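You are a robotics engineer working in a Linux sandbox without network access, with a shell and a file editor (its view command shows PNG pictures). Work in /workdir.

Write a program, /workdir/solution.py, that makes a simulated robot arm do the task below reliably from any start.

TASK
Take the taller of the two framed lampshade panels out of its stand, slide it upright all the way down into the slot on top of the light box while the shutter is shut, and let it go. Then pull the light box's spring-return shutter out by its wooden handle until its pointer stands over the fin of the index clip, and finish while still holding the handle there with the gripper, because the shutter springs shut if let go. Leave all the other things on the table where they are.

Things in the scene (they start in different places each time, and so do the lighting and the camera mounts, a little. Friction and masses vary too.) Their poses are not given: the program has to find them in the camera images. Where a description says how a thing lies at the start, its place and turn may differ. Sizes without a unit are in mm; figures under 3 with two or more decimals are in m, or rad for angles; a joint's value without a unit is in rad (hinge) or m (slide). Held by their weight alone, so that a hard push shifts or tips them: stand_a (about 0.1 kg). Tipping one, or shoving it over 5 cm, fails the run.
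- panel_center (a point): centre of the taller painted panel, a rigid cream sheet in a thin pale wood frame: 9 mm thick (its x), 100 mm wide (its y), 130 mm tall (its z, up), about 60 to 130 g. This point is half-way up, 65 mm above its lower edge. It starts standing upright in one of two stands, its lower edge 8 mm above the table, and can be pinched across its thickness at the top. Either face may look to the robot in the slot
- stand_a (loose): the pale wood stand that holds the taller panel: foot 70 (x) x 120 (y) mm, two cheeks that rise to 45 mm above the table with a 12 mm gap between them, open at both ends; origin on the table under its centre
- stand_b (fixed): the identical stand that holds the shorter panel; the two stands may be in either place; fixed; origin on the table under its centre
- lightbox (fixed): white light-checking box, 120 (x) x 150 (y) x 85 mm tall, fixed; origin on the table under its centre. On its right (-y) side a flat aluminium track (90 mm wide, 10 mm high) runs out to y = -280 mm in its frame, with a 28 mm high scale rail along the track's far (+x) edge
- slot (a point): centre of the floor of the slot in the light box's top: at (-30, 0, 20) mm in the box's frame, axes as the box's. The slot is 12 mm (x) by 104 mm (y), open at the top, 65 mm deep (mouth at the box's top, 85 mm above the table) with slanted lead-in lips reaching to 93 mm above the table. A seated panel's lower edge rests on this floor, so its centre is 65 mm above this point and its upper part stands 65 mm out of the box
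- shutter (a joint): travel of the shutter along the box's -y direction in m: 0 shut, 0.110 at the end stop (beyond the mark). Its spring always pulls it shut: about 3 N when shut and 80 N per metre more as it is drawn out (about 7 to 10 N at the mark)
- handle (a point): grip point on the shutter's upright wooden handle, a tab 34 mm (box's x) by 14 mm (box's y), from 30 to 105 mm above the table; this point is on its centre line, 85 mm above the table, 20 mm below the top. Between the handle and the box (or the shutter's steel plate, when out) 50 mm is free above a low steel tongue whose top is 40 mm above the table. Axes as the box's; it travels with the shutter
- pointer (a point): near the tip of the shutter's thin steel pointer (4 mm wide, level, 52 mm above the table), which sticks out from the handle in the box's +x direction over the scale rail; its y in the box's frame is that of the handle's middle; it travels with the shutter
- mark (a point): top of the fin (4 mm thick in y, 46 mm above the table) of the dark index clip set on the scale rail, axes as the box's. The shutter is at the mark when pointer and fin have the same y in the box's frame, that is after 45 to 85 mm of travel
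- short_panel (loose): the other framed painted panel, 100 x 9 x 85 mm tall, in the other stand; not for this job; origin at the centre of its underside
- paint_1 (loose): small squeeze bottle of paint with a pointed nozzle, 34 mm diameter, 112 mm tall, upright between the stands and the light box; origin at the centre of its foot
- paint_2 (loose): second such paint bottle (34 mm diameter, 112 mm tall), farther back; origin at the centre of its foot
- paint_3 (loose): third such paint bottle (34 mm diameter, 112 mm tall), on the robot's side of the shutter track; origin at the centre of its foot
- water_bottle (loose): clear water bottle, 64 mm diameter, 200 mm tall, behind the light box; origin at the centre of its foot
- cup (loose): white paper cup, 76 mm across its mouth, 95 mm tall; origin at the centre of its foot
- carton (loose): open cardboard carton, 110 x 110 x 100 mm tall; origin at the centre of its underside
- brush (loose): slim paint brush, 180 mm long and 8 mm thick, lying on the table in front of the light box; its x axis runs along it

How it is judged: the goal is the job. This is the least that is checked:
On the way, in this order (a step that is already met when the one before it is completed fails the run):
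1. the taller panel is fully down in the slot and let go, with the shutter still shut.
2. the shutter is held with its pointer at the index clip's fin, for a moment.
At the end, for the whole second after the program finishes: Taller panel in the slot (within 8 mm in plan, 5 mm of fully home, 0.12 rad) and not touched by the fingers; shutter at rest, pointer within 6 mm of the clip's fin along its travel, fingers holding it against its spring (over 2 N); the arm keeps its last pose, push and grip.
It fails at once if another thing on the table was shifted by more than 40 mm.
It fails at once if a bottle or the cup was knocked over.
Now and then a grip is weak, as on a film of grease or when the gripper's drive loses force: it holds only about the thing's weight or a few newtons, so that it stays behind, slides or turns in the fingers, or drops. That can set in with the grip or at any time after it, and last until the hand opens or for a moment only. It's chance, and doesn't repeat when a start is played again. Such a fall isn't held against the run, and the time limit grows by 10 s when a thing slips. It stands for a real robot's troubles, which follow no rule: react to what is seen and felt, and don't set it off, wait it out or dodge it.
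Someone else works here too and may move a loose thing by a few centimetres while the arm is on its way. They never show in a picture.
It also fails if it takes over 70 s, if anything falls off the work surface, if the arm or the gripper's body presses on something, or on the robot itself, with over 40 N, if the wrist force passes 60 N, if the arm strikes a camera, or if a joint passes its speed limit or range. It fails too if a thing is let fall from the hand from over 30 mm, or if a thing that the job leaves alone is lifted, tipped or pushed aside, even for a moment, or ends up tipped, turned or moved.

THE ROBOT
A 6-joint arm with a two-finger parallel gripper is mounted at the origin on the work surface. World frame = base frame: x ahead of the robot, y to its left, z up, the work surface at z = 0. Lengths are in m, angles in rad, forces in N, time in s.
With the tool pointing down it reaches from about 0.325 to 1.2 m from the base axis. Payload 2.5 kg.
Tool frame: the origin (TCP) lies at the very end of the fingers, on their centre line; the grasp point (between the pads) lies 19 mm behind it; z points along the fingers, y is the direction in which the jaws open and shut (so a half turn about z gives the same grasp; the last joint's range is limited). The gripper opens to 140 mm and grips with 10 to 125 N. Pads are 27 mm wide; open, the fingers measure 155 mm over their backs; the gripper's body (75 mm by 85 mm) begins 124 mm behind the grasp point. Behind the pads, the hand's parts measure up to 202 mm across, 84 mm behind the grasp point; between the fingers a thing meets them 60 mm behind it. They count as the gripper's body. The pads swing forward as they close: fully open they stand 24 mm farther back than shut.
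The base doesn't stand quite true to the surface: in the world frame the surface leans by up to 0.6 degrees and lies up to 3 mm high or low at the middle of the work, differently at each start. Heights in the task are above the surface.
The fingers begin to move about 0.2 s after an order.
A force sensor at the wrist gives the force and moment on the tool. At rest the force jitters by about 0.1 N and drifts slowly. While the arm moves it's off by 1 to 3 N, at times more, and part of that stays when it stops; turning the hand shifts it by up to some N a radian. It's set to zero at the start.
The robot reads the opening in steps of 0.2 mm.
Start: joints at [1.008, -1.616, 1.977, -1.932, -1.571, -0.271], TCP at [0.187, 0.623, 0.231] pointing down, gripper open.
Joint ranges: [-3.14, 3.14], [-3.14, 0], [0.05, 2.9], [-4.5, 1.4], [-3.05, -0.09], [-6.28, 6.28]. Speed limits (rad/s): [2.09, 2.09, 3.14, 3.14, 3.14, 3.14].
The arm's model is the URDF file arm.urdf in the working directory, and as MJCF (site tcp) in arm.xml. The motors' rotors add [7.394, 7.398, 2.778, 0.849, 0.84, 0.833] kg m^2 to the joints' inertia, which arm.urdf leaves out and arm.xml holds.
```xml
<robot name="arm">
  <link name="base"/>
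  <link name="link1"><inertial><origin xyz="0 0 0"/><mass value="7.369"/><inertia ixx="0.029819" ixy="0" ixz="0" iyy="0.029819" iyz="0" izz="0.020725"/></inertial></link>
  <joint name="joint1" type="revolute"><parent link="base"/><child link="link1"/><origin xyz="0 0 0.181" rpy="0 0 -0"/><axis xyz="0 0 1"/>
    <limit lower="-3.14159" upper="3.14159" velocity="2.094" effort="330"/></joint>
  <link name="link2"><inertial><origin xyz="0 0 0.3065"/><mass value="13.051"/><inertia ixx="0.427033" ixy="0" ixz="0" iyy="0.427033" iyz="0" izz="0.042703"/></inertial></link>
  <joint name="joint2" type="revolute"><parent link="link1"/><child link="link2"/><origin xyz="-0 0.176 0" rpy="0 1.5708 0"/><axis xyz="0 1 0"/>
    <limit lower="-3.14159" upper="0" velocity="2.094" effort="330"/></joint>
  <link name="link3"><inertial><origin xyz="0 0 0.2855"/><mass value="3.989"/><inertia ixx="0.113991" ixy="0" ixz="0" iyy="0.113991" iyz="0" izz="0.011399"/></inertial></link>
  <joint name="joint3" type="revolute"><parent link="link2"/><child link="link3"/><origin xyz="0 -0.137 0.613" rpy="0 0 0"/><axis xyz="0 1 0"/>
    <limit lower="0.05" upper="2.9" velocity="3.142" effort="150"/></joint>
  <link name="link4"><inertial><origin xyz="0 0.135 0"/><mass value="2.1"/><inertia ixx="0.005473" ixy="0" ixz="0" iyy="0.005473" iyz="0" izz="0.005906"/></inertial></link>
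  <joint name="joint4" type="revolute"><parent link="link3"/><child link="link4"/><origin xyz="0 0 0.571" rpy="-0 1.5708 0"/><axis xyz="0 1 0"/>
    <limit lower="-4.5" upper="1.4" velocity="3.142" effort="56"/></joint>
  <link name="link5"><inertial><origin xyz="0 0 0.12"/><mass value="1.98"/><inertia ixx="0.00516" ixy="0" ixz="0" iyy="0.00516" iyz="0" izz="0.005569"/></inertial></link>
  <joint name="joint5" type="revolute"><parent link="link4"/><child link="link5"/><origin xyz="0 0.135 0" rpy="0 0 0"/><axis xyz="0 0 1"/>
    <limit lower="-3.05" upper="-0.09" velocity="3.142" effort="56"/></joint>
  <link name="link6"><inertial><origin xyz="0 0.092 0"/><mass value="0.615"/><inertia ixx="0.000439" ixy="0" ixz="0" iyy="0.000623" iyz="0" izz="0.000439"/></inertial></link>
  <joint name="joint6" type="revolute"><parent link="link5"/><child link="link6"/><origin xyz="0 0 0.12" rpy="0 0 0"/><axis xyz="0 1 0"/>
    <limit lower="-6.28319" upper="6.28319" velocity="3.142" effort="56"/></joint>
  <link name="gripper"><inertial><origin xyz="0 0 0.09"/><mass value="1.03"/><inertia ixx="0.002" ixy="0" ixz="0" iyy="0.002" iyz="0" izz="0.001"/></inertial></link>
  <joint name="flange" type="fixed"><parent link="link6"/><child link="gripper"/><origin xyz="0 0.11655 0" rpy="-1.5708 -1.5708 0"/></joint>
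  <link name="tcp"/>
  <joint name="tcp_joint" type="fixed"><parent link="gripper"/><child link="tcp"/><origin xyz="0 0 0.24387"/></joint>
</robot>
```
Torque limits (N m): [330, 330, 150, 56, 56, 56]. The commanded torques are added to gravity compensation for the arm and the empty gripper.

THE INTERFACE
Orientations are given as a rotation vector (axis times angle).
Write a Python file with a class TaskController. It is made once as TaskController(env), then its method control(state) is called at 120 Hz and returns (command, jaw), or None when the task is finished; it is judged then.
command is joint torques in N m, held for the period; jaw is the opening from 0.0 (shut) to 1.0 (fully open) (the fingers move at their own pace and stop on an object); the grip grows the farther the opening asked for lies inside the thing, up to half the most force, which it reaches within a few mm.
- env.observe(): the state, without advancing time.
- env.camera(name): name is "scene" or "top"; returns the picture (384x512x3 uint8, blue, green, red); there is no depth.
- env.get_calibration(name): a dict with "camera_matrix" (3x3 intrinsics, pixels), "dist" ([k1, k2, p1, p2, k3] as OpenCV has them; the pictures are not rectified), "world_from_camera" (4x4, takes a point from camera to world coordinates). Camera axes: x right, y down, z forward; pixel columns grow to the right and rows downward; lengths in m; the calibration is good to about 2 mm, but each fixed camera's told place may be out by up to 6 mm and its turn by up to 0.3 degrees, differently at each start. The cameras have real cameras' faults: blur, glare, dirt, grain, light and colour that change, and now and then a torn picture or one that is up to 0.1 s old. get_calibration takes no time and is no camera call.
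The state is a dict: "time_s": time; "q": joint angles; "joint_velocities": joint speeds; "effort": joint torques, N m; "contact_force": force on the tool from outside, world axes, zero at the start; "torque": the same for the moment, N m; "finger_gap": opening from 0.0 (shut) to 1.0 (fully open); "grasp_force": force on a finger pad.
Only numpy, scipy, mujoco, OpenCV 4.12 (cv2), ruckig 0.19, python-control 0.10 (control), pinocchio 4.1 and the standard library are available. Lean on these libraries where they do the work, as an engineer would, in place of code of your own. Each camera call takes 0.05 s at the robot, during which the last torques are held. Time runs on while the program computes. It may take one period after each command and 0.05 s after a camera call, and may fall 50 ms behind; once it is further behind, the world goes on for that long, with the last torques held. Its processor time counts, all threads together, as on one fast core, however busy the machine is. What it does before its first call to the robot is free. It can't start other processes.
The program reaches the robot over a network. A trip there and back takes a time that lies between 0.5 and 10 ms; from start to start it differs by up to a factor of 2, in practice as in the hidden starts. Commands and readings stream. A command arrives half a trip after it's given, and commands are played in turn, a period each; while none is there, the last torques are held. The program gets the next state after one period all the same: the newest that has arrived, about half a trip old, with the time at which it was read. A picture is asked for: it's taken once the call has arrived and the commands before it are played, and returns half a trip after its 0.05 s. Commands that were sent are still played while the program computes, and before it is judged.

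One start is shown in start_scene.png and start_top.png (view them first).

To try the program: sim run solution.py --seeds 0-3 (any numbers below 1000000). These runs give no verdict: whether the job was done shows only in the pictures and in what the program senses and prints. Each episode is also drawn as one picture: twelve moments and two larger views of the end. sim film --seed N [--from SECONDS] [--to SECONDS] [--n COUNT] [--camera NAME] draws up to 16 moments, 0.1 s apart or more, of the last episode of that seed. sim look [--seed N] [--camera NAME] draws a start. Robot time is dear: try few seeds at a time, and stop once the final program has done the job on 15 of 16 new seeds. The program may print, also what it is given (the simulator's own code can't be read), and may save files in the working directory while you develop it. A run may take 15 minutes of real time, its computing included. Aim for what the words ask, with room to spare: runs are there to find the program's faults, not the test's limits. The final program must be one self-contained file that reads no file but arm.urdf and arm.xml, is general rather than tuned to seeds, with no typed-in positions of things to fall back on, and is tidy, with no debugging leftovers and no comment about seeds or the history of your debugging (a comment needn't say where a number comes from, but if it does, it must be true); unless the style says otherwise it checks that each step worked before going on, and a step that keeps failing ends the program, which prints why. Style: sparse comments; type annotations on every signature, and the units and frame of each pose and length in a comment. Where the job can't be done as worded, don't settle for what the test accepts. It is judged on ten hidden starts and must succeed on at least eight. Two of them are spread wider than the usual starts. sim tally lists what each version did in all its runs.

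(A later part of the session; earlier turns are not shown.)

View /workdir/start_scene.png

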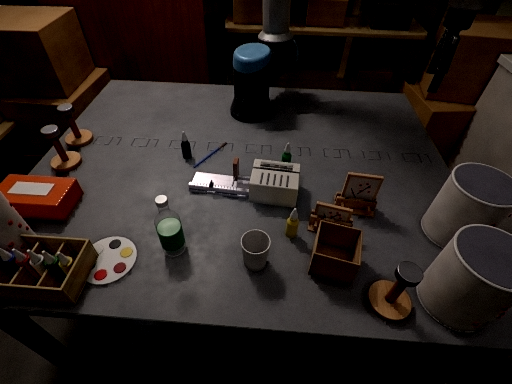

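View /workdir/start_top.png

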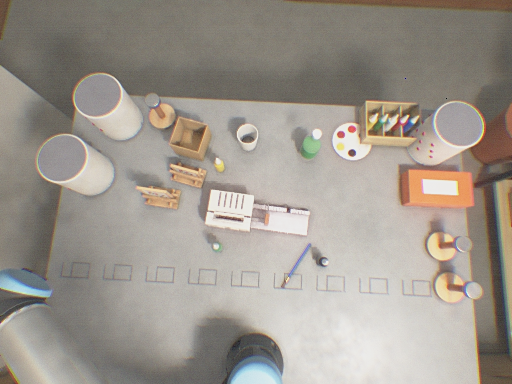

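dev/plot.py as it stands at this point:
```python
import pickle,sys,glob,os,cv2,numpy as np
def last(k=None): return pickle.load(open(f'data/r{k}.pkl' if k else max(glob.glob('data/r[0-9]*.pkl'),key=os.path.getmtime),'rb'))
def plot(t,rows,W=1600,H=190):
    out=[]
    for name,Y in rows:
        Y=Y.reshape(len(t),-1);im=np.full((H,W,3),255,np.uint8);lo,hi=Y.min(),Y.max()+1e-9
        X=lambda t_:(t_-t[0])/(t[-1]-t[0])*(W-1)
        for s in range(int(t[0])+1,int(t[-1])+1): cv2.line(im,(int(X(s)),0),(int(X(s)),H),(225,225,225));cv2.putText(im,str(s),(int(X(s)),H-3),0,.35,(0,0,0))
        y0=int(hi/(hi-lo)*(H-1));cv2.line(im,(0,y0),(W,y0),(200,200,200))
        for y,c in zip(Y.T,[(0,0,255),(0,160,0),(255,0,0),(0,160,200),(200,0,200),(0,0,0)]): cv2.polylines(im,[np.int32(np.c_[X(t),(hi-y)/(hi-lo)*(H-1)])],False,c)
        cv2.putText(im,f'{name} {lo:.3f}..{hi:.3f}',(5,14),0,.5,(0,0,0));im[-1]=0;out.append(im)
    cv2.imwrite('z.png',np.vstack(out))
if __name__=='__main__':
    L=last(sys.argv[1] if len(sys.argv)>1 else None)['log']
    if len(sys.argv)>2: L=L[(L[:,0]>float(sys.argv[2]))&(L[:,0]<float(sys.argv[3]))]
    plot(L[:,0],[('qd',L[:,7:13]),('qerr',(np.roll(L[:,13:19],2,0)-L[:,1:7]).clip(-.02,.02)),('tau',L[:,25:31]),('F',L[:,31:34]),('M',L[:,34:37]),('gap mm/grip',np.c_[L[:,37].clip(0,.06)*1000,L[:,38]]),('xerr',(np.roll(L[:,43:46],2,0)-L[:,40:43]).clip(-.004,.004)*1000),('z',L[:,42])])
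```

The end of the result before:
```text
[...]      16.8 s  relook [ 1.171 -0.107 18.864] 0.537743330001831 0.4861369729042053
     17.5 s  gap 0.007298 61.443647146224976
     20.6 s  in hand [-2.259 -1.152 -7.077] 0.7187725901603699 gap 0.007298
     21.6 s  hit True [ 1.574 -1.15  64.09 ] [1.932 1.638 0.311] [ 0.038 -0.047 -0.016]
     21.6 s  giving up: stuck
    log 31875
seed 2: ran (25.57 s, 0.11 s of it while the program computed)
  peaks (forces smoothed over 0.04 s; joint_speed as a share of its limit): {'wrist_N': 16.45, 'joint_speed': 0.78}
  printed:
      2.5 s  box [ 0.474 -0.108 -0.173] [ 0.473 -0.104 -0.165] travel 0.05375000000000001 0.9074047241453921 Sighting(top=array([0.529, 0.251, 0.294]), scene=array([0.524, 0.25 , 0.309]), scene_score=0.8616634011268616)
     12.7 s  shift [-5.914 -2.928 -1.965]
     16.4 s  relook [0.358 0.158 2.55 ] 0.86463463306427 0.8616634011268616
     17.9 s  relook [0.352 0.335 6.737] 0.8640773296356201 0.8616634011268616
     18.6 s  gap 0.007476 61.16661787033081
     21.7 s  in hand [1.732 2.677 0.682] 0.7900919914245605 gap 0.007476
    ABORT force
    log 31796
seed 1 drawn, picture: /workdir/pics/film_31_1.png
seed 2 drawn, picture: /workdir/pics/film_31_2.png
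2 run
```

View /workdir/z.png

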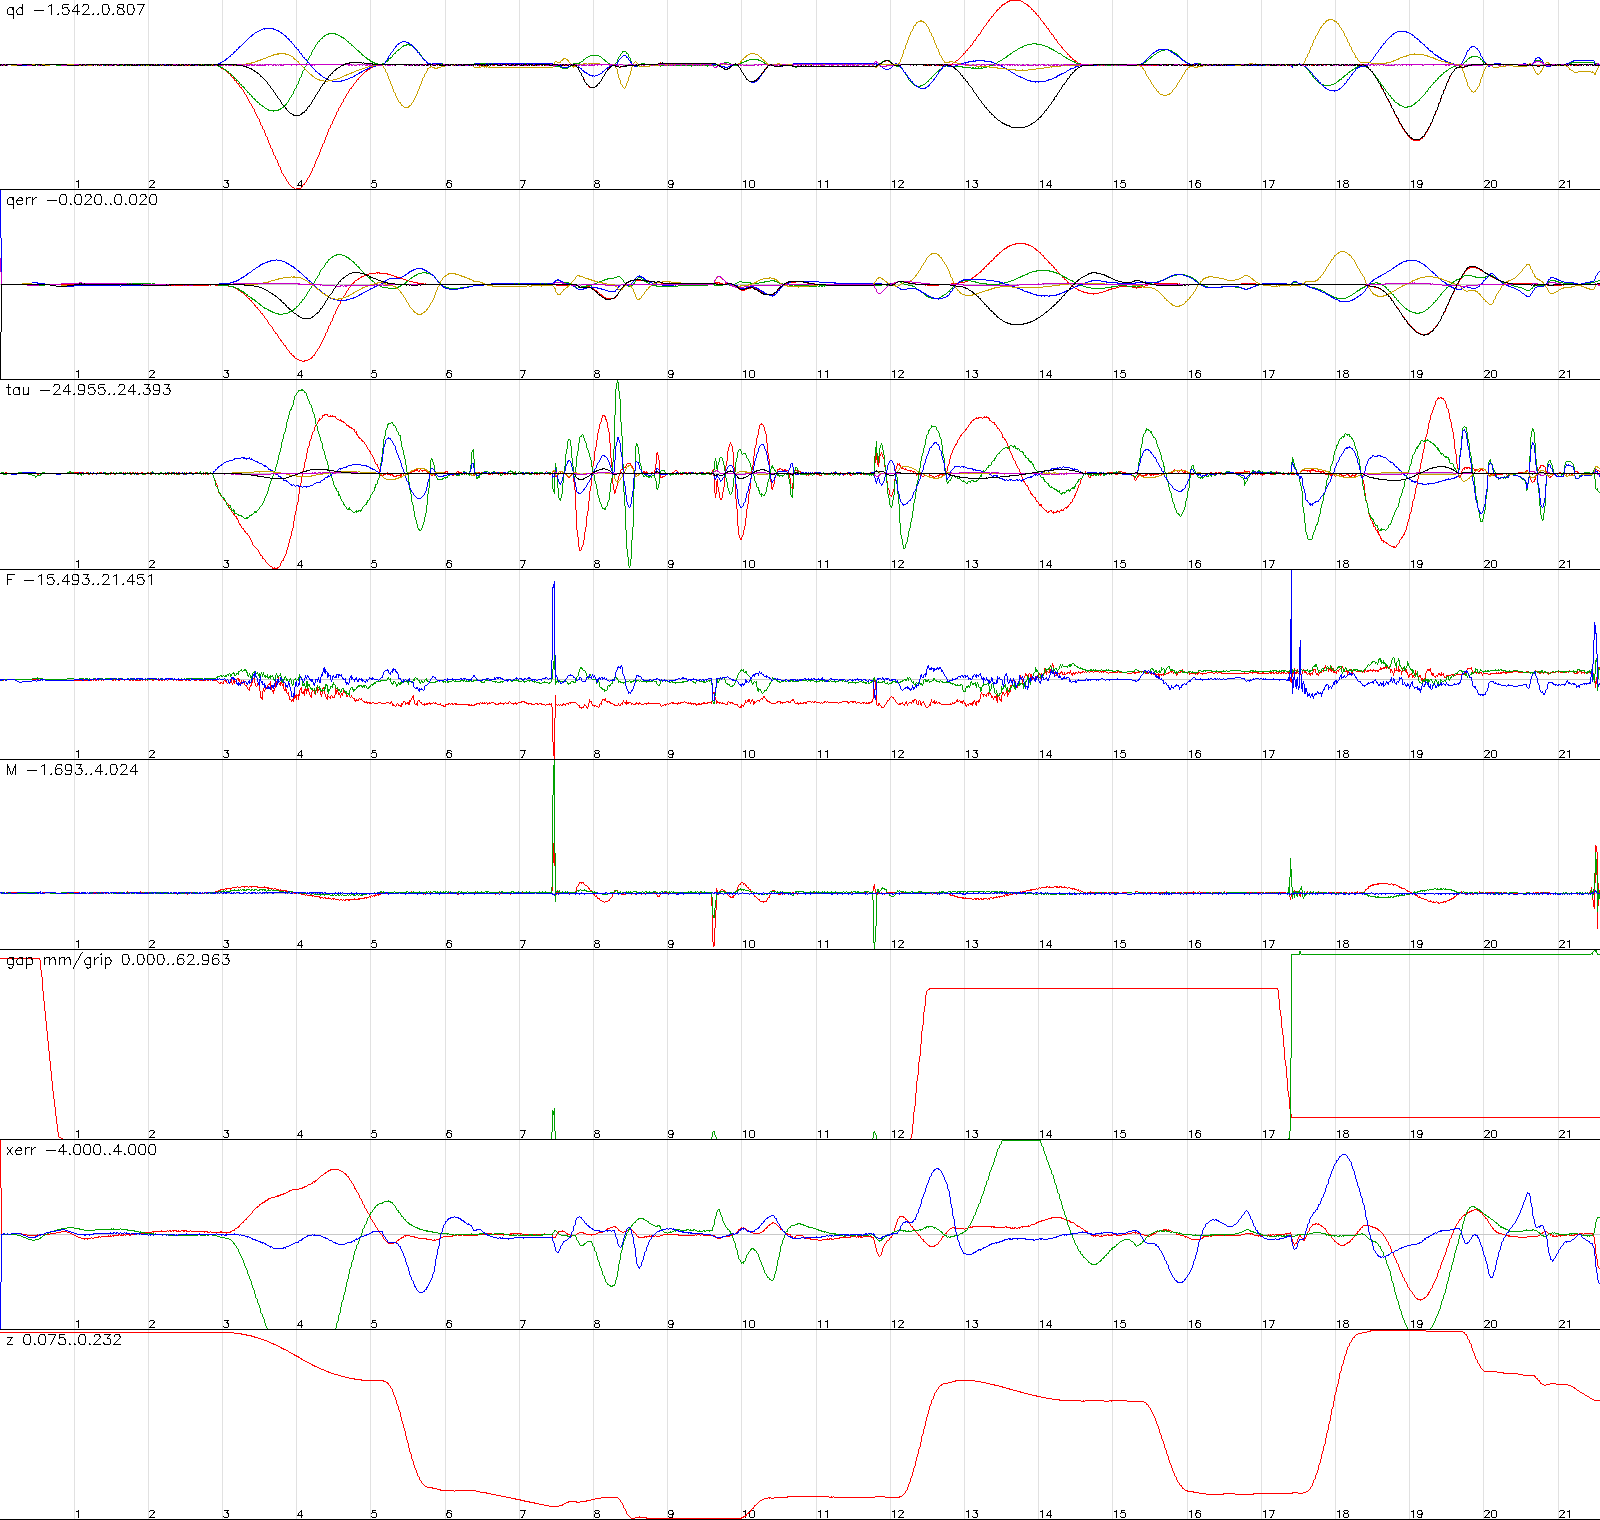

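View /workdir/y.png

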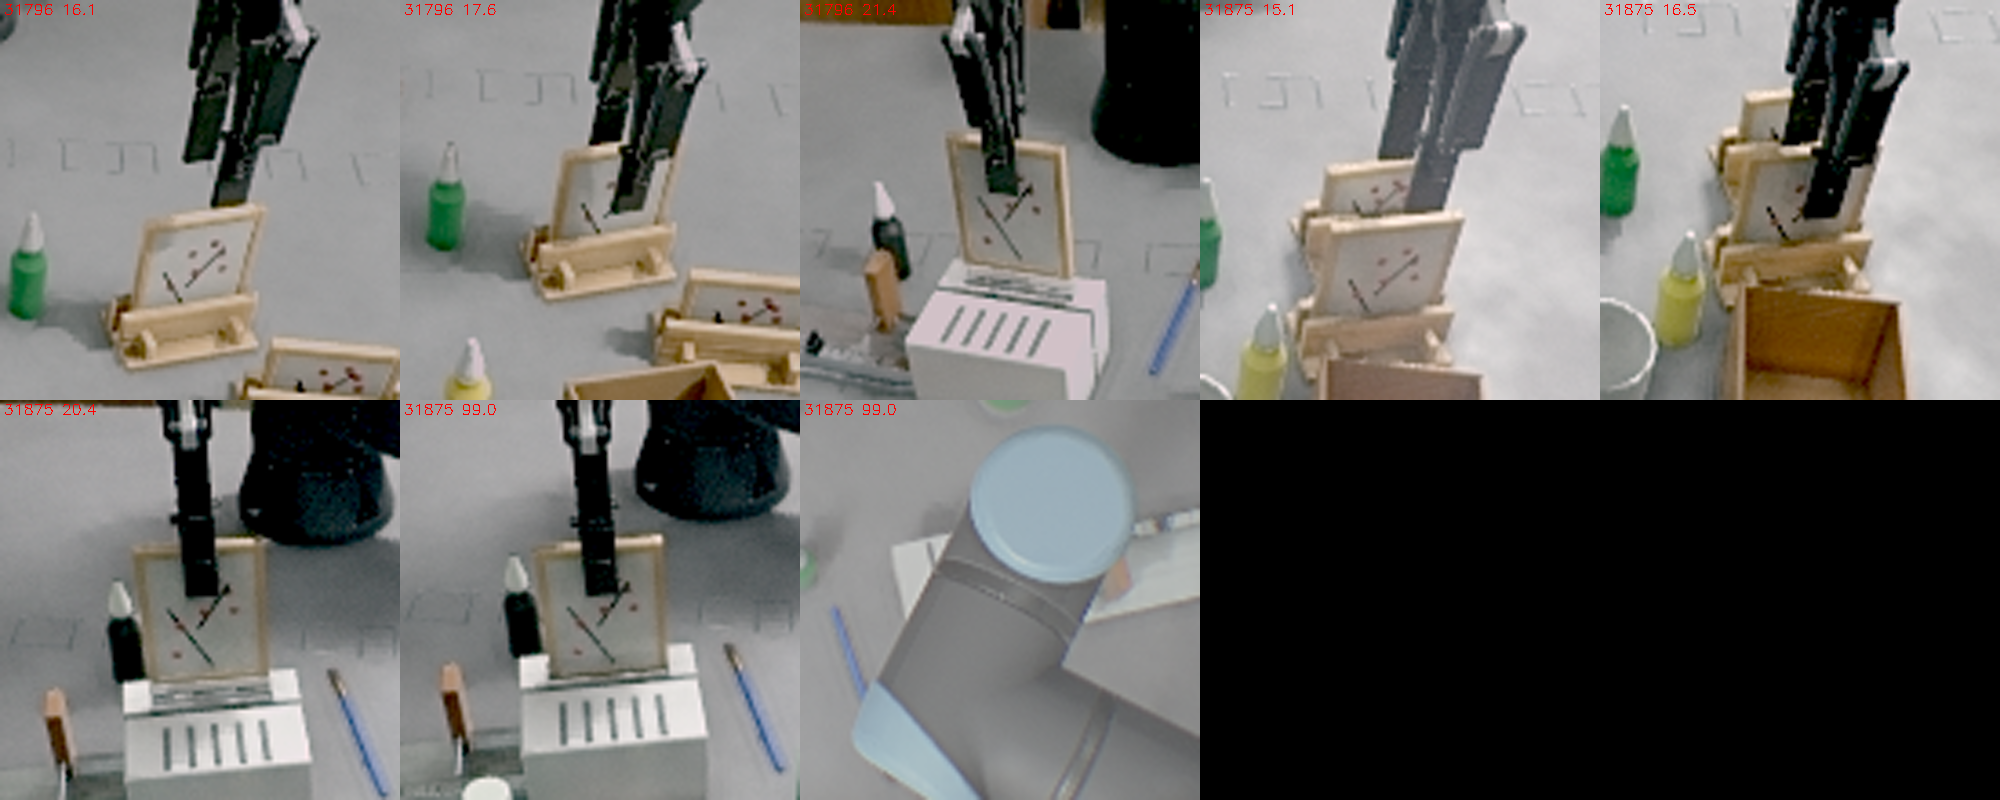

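```bash
cd /workdir; cat > dev/det.py <<'E'
import sys;sys.path[:0]=['.','dev']
from plot import *
np.set_printoptions(precision=2,suppress=True,linewidth=200)
d=last(sys.argv[1]);L=d['log'];B=d['vars']['box'];R=B[:3,:3]
L=L[(L[:,0]>float(sys.argv[2]))&(L[:,0]<float(sys.argv[3]))][::int(sys.argv[4]) if len(sys.argv)>4 else 1]
for r in L: print('%.3f'%r[0],'hand',(r[40:43]-B[:3,3])@R*1e3,'tgt',(r[43:46]-B[:3,3])@R*1e3,'F',r[31:34]@R,'M',r[34:37]@R,'%.1f %.1f'%(r[37]*1e3,r[38]))
E
python dev/det.py 31875 21.42 22; python dev/det.py 31796 22.2 24.5 6;python dev/det.py 31875 7.4 7.55; python dev/det.py 31875 9.55 9.7;python dev/det.py 31875 11.7 11.85
```

```text
21.425 hand [-30.04   1.69 175.67] tgt [-30.     1.63 174.67] F [ 1.76  1.36 -0.65] M [-0.01 -0.01 -0.03] 7.3 61.4
21.433 hand [-30.03   1.68 175.36] tgt [-30.     1.63 174.33] F [ 1.82  1.37 -0.68] M [-0.    0.   -0.03] 7.3 61.4
21.442 hand [-30.02   1.69 175.03] tgt [-30.     1.63 174.  ] F [ 1.68  1.18 -0.77] M [-0.01 -0.   -0.03] 7.3 61.4
21.450 hand [-30.04   1.69 174.69] tgt [-30.     1.63 173.67] F [1.36 1.76 1.69] M [ 0.18  0.06 -0.02] 7.3 61.7
21.458 hand [-30.03   1.7  174.37] tgt [-30.     1.63 173.33] F [ 1.81  1.19 -0.29] M [-0.06 -0.13 -0.01] 7.3 61.5
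21.467 hand [-30.     1.68 174.08] tgt [-30.     1.63 173.  ] F [1.76 1.48 0.42] M [-0.04 -0.13  0.01] 7.3 61.7
21.475 hand [-29.96   1.62 173.83] tgt [-30.     1.63 172.67] F [1.29 0.2  5.76] M [-0.38  0.07  0.  ] 7.3 62.4
21.483 hand [-29.87   1.51 173.61] tgt [-30.     1.63 172.33] F [ 0.66 -0.69  9.73] M [-0.44  0.26  0.02] 7.3 62.9
21.492 hand [-29.74   1.36 173.47] tgt [-30.     1.63 172.04] F [ 0.3   0.1  11.27] M [-0.    0.42  0.04] 7.3 63.0
21.500 hand [-29.6    1.2  173.35] tgt [-30.     1.63 171.79] F [-0.34  1.94 10.33] M [0.8  0.68 0.05] 7.3 62.8
21.508 hand [-29.4    1.03 173.31] tgt [-30.     1.63 171.58] F [-0.86  4.07  9.13] M [1.64 0.95 0.08] 7.3 62.6
21.517 hand [-29.19   0.88 173.29] tgt [-30.     1.63 171.42] F [0.24 3.63 9.07] M [1.55 0.6  0.04] 7.3 62.7
21.525 hand [-29.01   0.78 173.31] tgt [-30.     1.63 171.29] F [2.14 4.33 1.09] M [ 1.14  0.03 -0.02] 7.3 61.5
21.533 hand [-28.88   0.68 173.28] tgt [-30.     1.63 171.21] F [ 3.14 -2.69 -0.12] M [-1.17 -0.35 -0.03] 7.3 61.5
21.542 hand [-28.78   0.67 173.27] tgt [-30.     1.63 171.17] F [ 1.54  2.09 -1.29] M [ 0.29  0.07 -0.01] 7.3 61.4
21.550 hand [-28.7    0.67 173.28] tgt [-30.     1.63 171.17] F [ 2.61  1.47 -0.8 ] M [-0.14 -0.13 -0.02] 7.3 61.4
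22.208 hand [-29.99  -1.63 182.65] tgt [-30.    -1.67 182.32] F [ 0.17  0.16 -0.59] M [-0.  0. -0.] 7.5 61.2
22.258 hand [-30.    -1.66 182.48] tgt [-30.    -1.67 182.32] F [ 0.15 -0.01 -0.69] M [-0.01  0.01 -0.01] 7.5 61.2
22.308 hand [-29.95  -1.7  182.31] tgt [-30.    -1.67 181.89] F [0.22 0.21 0.06] M [ 0.    0.   -0.01] 7.5 61.2
22.358 hand [-29.94  -1.72 181.36] tgt [-30.    -1.67 180.7 ] F [ 0.28  0.13 -0.1 ] M [ 0.01 -0.   -0.  ] 7.5 61.2
22.408 hand [-29.97  -1.73 179.55] tgt [-30.    -1.67 178.82] F [ 0.34 -0.46  0.18] M [-0.01 -0.02  0.01] 7.5 61.2
22.458 hand [-30.03  -1.69 177.39] tgt [-30.    -1.67 176.82] F [-0.01 -0.38 -0.84] M [-0.02  0.02  0.  ] 7.5 61.2
22.508 hand [-30.02  -1.71 175.52] tgt [-30.    -1.67 174.82] F [ 0.05 -0.   -0.91] M [0.   0.01 0.01] 7.5 61.2
22.558 hand [-30.04  -1.68 173.68] tgt [-30.    -1.67 172.82] F [ 0.3  -0.19 -0.75] M [-0.01 -0.01  0.01] 7.5 61.2
22.608 hand [-30.03  -1.68 171.79] tgt [-30.    -1.67 170.82] F [ 0.21 -0.46 -0.65] M [ 0.    0.02 -0.01] 7.5 61.2
22.658 hand [-30.04  -1.65 169.86] tgt [-30.    -1.67 168.82] F [ 0.02 -0.08 -0.7 ] M [ 0.   -0.01 -0.  ] 7.5 61.2
22.708 hand [-30.01  -1.69 167.92] tgt [-30.    -1.67 166.82] F [-0.02  0.22 -0.36] M [-0.01  0.01  0.  ] 7.5 61.2
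22.758 hand [-30.01  -1.7  165.92] tgt [-30.    -1.67 164.82] F [-0.18 -0.34 -0.47] M [-0.01 -0.    0.  ] 7.5 61.2
22.808 hand [-30.    -1.7  163.94] tgt [-30.    -1.67 162.82] F [ 0.07  0.08 -0.68] M [-0.01  0.01 -0.  ] 7.5 61.2
22.858 hand [-30.01  -1.7  161.92] tgt [-30.    -1.67 160.82] F [-0.17  0.2  -0.76] M [-0.02  0.    0.01] 7.5 61.2
22.908 hand [-30.01  -1.68 159.92] tgt [-30.    -1.67 158.82] F [ 0.01 -0.22 -0.71] M [-0.01 -0.01  0.01] 7.5 61.2
22.958 hand [-30.    -1.67 157.93] tgt [-30.    -1.67 156.82] F [-0.45  0.27 -1.14] M [-0.    0.01  0.01] 7.5 61.2
23.008 hand [-29.99  -1.66 155.91] tgt [-30.    -1.67 154.82] F [-0.31  0.01 -0.7 ] M [-0.01  0.   -0.  ] 7.5 61.2
23.058 hand [-30.01  -1.66 153.89] tgt [-30.    -1.67 152.82] F [-0.03 -0.02 -0.72] M [ 0.   -0.02 -0.01] 7.5 61.2
23.108 hand [-30.02  -1.67 151.86] tgt [-30.    -1.67 150.82] F [-0.19 -0.25 -0.69] M [-0.  0.  0.] 7.5 61.2
23.158 hand [-30.02  -1.67 149.85] tgt [-30.    -1.67 148.82] F [ 0.15 -0.12 -0.34] M [ 0.02 -0.01 -0.01] 7.5 61.2
23.208 hand [-30.    -1.67 147.86] tgt [-30.    -1.67 146.82] F [ 0.32  0.18 -0.66] M [0.01 0.   0.  ] 7.5 61.2
23.258 hand [-29.99  -1.67 145.86] tgt [-30.    -1.67 144.82] F [ 0.08  0.07 -0.93] M [-0.01 -0.02  0.  ] 7.5 61.2
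23.308 hand [-30.    -1.69 143.86] tgt [-30.    -1.67 142.82] F [ 0.04  0.12 -0.44] M [-0.    0.02  0.  ] 7.5 61.2
23.358 hand [-30.01  -1.67 141.81] tgt [-30.    -1.67 140.82] F [ 0.09  0.5  -0.59] M [ 0.01 -0.02 -0.  ] 7.5 61.2
23.408 hand [-30.02  -1.66 139.81] tgt [-30.    -1.67 138.82] F [ 0.21  0.22 -0.75] M [ 0.01 -0.   -0.01] 7.5 61.2
23.458 hand [-29.97  -1.67 137.84] tgt [-30.    -1.67 136.82] F [ 0.09 -0.02 -0.33] M [-0.01  0.01 -0.  ] 7.5 61.2
23.508 hand [-29.96  -1.68 135.84] tgt [-30.    -1.67 134.82] F [-0.07 -0.18 -0.22] M [0.   0.01 0.01] 7.5 61.2
23.558 hand [-29.96  -1.69 133.86] tgt [-30.    -1.67 132.82] F [ 0.44  0.11 -0.59] M [ 0.01 -0.01 -0.  ] 7.5 61.2
23.608 hand [-29.98  -1.7  131.83] tgt [-30.    -1.67 130.82] F [ 0.46  0.24 -0.5 ] M [-0.02  0.    0.01] 7.5 61.2
23.658 hand [-30.    -1.69 129.83] tgt [-30.    -1.67 128.82] F [ 0.28  0.11 -0.83] M [ 0.    0.01 -0.01] 7.5 61.2
23.708 hand [-30.02  -1.68 127.81] tgt [-30.    -1.67 126.82] F [ 0.16  0.16 -0.67] M [-0.03 -0.01 -0.  ] 7.5 61.2
23.758 hand [-30.03  -1.67 125.8 ] tgt [-30.    -1.67 124.82] F [ 0.09  0.3  -0.55] M [-0.01 -0.01 -0.01] 7.5 61.2
23.808 hand [-30.02  -1.67 123.81] tgt [-30.    -1.67 122.82] F [-0.05 -0.37 -0.21] M [ 0.    0.01 -0.01] 7.5 61.2
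23.858 hand [-30.04  -1.66 121.79] tgt [-30.    -1.67 120.82] F [ 0.44 -0.03 -0.35] M [-0.01 -0.01  0.01] 7.5 61.2
23.908 hand [-30.01  -1.68 119.83] tgt [-30.    -1.67 118.82] F [-0.15 -0.03 -0.37] M [-0.01 -0.01  0.01] 7.5 61.2
23.958 hand [-29.98  -1.68 117.86] tgt [-30.    -1.67 116.82] F [-0.06 -0.1  -0.66] M [-0.01 -0.02  0.03] 7.5 61.2
24.008 hand [-29.97  -1.68 115.86] tgt [-30.    -1.67 114.82] F [ 0.16 -0.11 -1.01] M [-0.01 -0.01  0.01] 7.5 61.2
24.058 hand [-29.95  -1.69 113.89] tgt [-30.    -1.67 112.82] F [ 0.16 -0.03 -0.53] M [ 0.01 -0.    0.  ] 7.5 61.2
24.108 hand [-29.99  -1.69 111.86] tgt [-30.    -1.67 110.82] F [ 0.38  0.3  -0.51] M [ 0.01 -0.    0.  ] 7.5 61.2
24.158 hand [-30.02  -1.67 109.82] tgt [-30.    -1.67 108.82] F [ 0.2   0.17 -0.77] M [0.01 0.   0.01] 7.5 61.2
24.208 hand [-30.02  -1.66 107.82] tgt [-30.    -1.67 106.82] F [ 0.42 -0.01 -0.32] M [ 0.01  0.   -0.01] 7.5 61.2
24.258 hand [-30.01  -1.67 105.82] tgt [-30.    -1.67 104.82] F [ 0.05  0.11 -0.2 ] M [-0.01  0.01  0.01] 7.5 61.3
7.408 hand [ 25.09 -33.84  85.38] tgt [ 25.09 -33.84  85.05] F [-4.81  0.21  0.27] M [-0.   -0.   -0.02] 0.0 0.0
7.417 hand [ 25.1  -33.84  85.28] tgt [ 25.09 -33.84  84.94] F [-4.81  0.35  0.16] M [ 0.01  0.02 -0.02] 0.0 0.0
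7.425 hand [ 25.11 -33.83  85.18] tgt [ 25.09 -33.84  84.83] F [-4.86  0.37  0.16] M [-0.01  0.02 -0.01] 0.0 0.0
7.433 hand [ 25.1  -33.83  85.05] tgt [ 25.09 -33.84  84.72] F [-4.68  0.45  0.23] M [ 0.    0.02 -0.03] 0.0 0.0
7.442 hand [ 25.1  -33.84  84.94] tgt [ 25.09 -33.84  84.61] F [-5.88  1.42  7.43] M [ 0.18  0.33 -0.02] 0.0 4.5
7.450 hand [ 25.16 -33.9   84.94] tgt [ 25.09 -33.84  84.55] F [-9.9   3.32 18.1 ] M [ 0.97  2.05 -0.04] 0.0 9.6
7.458 hand [ 25.18 -33.94  84.92] tgt [ 25.09 -33.84  84.52] F [-13.43   5.09  17.95] M [ 1.82  3.43 -0.04] 0.0 8.3
7.467 hand [ 25.18 -33.98  84.94] tgt [ 25.09 -33.84  84.52] F [-14.44   7.24  19.14] M [ 2.47  3.64 -0.06] 0.0 10.2
7.475 hand [ 25.19 -34.02  85.  ] tgt [ 25.09 -33.84  84.52] F [-11.12   6.75   9.48] M [ 2.24  2.33 -0.05] 0.0 5.2
7.483 hand [ 25.18 -34.03  85.08] tgt [ 25.09 -33.84  84.53] F [-3.3  -0.44  0.36] M [-0.17 -0.23 -0.01] 0.0 0.0
7.492 hand [ 25.14 -34.    85.16] tgt [ 25.09 -33.84  84.56] F [-4.72  0.02  0.41] M [-0.06  0.01  0.  ] 0.0 0.0
7.500 hand [ 25.1  -33.98  85.27] tgt [ 25.09 -33.84  84.62] F [-4.95  0.37  0.82] M [-0.03  0.05 -0.01] 0.0 0.0
7.508 hand [ 25.05 -33.91  85.31] tgt [ 25.09 -33.84  84.7 ] F [-5.01  0.89  0.53] M [ 0.08  0.04 -0.01] 0.0 0.0
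7.517 hand [ 25.03 -33.9   85.39] tgt [ 25.09 -33.84  84.81] F [-4.95  0.71  0.22] M [ 0.    0.04 -0.  ] 0.0 0.0
7.525 hand [ 25.   -33.87  85.46] tgt [ 25.09 -33.84  84.95] F [-4.94  0.29 -0.09] M [-0.04  0.03 -0.03] 0.0 0.0
7.533 hand [ 24.98 -33.84  85.52] tgt [ 25.09 -33.84  85.13] F [-4.9   0.5  -0.35] M [-0.02  0.02 -0.01] 0.0 0.0
7.542 hand [ 24.98 -33.82  85.63] tgt [ 25.09 -33.84  85.34] F [-5.04  0.79 -0.36] M [ 0.03  0.06 -0.01] 0.0 0.0
9.558 hand [ 25.1  -82.91  75.01] tgt [ 25.09 -82.53  75.  ] F [-4.38  0.57  0.22] M [ 0.    0.02 -0.01] 0.0 0.0
9.567 hand [ 25.11 -82.79  75.02] tgt [ 25.09 -82.42  75.  ] F [-4.48  0.51  0.25] M [ 0.01  0.02 -0.02] 0.0 0.0
9.575 hand [ 25.09 -82.69  75.01] tgt [ 25.09 -82.32  75.  ] F [-4.43  0.68  0.33] M [-0.02  0.03 -0.01] 0.0 0.0
9.583 hand [ 25.09 -82.58  75.03] tgt [ 25.09 -82.21  75.  ] F [-4.6   0.71  0.27] M [ 0.    0.03 -0.01] 0.0 0.0
9.592 hand [ 25.09 -82.47  75.02] tgt [ 25.09 -82.1   75.  ] F [-4.54  0.68  0.13] M [-0.02  0.03 -0.01] 0.0 0.1
9.600 hand [ 25.09 -82.39  75.03] tgt [ 25.09 -81.99  75.  ] F [-4.19 -1.28 -1.33] M [-0.76 -0.08  0.  ] -0.0 1.1
9.608 hand [ 25.08 -82.34  75.04] tgt [ 25.09 -81.88  75.  ] F [-3.76 -3.19 -3.6 ] M [-1.43 -0.31  0.01] -0.0 2.0
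9.617 hand [ 25.1  -82.32  75.07] tgt [ 25.09 -81.77  75.  ] F [-3.34 -4.05 -4.12] M [-1.72 -0.46 -0.01] -0.0 2.5
9.625 hand [ 25.08 -82.32  75.06] tgt [ 25.09 -81.71  75.  ] F [-3.28 -4.11 -3.99] M [-1.7  -0.45  0.01] -0.0 2.4
9.633 hand [ 25.08 -82.35  75.09] tgt [ 25.09 -81.68  75.  ] F [-3.69 -3.19 -3.26] M [-1.39 -0.33 -0.  ] -0.0 2.0
9.642 hand [ 25.08 -82.42  75.11] tgt [ 25.09 -81.68  75.  ] F [-4.06 -1.85 -2.09] M [-0.84 -0.2   0.02] -0.0 1.3
9.650 hand [ 25.07 -82.5   75.12] tgt [ 25.09 -81.68  75.  ] F [-4.31 -0.08 -0.65] M [-0.26 -0.06  0.01] -0.0 0.5
9.658 hand [ 25.06 -82.57  75.12] tgt [ 25.09 -81.7   75.  ] F [-4.58  1.13  0.23] M [0.13 0.   0.  ] -0.0 0.0
9.667 hand [ 25.08 -82.66  75.15] tgt [ 25.09 -81.73  75.  ] F [-4.31  0.8   0.29] M [ 0.05  0.   -0.03] -0.0 0.0
9.675 hand [ 25.07 -82.74  75.15] tgt [ 25.09 -81.78  75.  ] F [-4.28  0.28  0.21] M [-0.04  0.02 -0.01] -0.0 0.0
9.683 hand [ 25.07 -82.8   75.14] tgt [ 25.09 -81.86  75.  ] F [-4.44  0.16  0.17] M [-0.04  0.04 -0.02] -0.0 0.0
9.692 hand [ 25.06 -82.85  75.14] tgt [ 25.09 -81.97  75.  ] F [-4.36  0.69  0.16] M [ 0.02  0.03 -0.01] -0.0 0.0
11.708 hand [  15.16 -131.99   92.97] tgt [  14.85 -132.     93.  ] F [-4.57  0.17 -0.19] M [-0.    0.04 -0.03] -0.0 0.0
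11.717 hand [  15.06 -132.01   92.97] tgt [  14.74 -132.     93.  ] F [-4.52  0.05 -0.02] M [ 0.    0.03 -0.01] -0.0 0.0
11.725 hand [  14.95 -132.     92.96] tgt [  14.63 -132.     93.  ] F [-4.61  0.17  0.01] M [-0.01  0.03 -0.02] -0.0 0.0
11.733 hand [  14.83 -131.99   92.96] tgt [  14.52 -132.     93.  ] F [-4.45  0.22 -0.18] M [ 0.01  0.02 -0.02] -0.0 0.0
11.742 hand [  14.74 -132.     92.97] tgt [  14.42 -132.     93.  ] F [-4.35  0.21 -0.07] M [-0.    0.03 -0.01] -0.0 0.0
11.750 hand [  14.62 -132.     92.97] tgt [  14.31 -132.     93.  ] F [-4.43  0.36 -0.08] M [ 0.01  0.02 -0.  ] -0.0 0.0
11.758 hand [  14.53 -132.03   92.99] tgt [  14.2 -132.    93. ] F [-4.32  0.34 -0.08] M [ 0.02  0.03 -0.02] -0.0 0.0
11.767 hand [  14.43 -132.     92.98] tgt [  14.09 -132.     93.  ] F [-3.33  0.36 -0.42] M [-0.01 -0.44 -0.02] 0.0 0.8
11.775 hand [  14.36 -131.98   92.98] tgt [  13.98 -132.     93.  ] F [-0.94  0.41 -1.23] M [-0.05 -1.29 -0.01] 0.0 2.0
11.783 hand [  14.34 -131.99   93.01] tgt [  13.87 -132.     93.  ] F [ 0.37  0.33 -2.26] M [-0.03 -1.71 -0.  ] -0.0 2.5
11.792 hand [  14.34 -131.98   93.05] tgt [  13.81 -132.     93.  ] F [ 0.13  0.25 -3.33] M [-0.1  -1.69 -0.03] -0.0 2.5
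11.800 hand [  14.37 -131.97   93.06] tgt [  13.78 -132.     93.  ] F [-0.97  0.12 -3.94] M [-0.15 -1.3  -0.01] -0.0 1.9
11.808 hand [  14.44 -131.97   93.12] tgt [  13.78 -132.     93.  ] F [-2.88 -0.12 -2.36] M [-0.2  -0.68 -0.02] 0.0 1.1
11.817 hand [  14.5  -131.96   93.14] tgt [  13.78 -132.     93.  ] F [-4.65  0.14 -0.28] M [-0.1  -0.05 -0.02] 0.0 0.2
11.825 hand [  14.57 -131.93   93.15] tgt [  13.8 -132.    93. ] F [-5.11  0.47  0.32] M [0.01 0.11 0.  ] -0.0 0.0
11.833 hand [  14.67 -131.9    93.18] tgt [  13.82 -132.     93.  ] F [-5.    0.47  0.25] M [ 0.02  0.1  -0.03] 0.0 0.0
11.842 hand [  14.73 -131.9    93.17] tgt [  13.88 -132.     93.  ] F [-4.75  0.26  0.09] M [ 0.01  0.04 -0.03] 0.0 0.0
```

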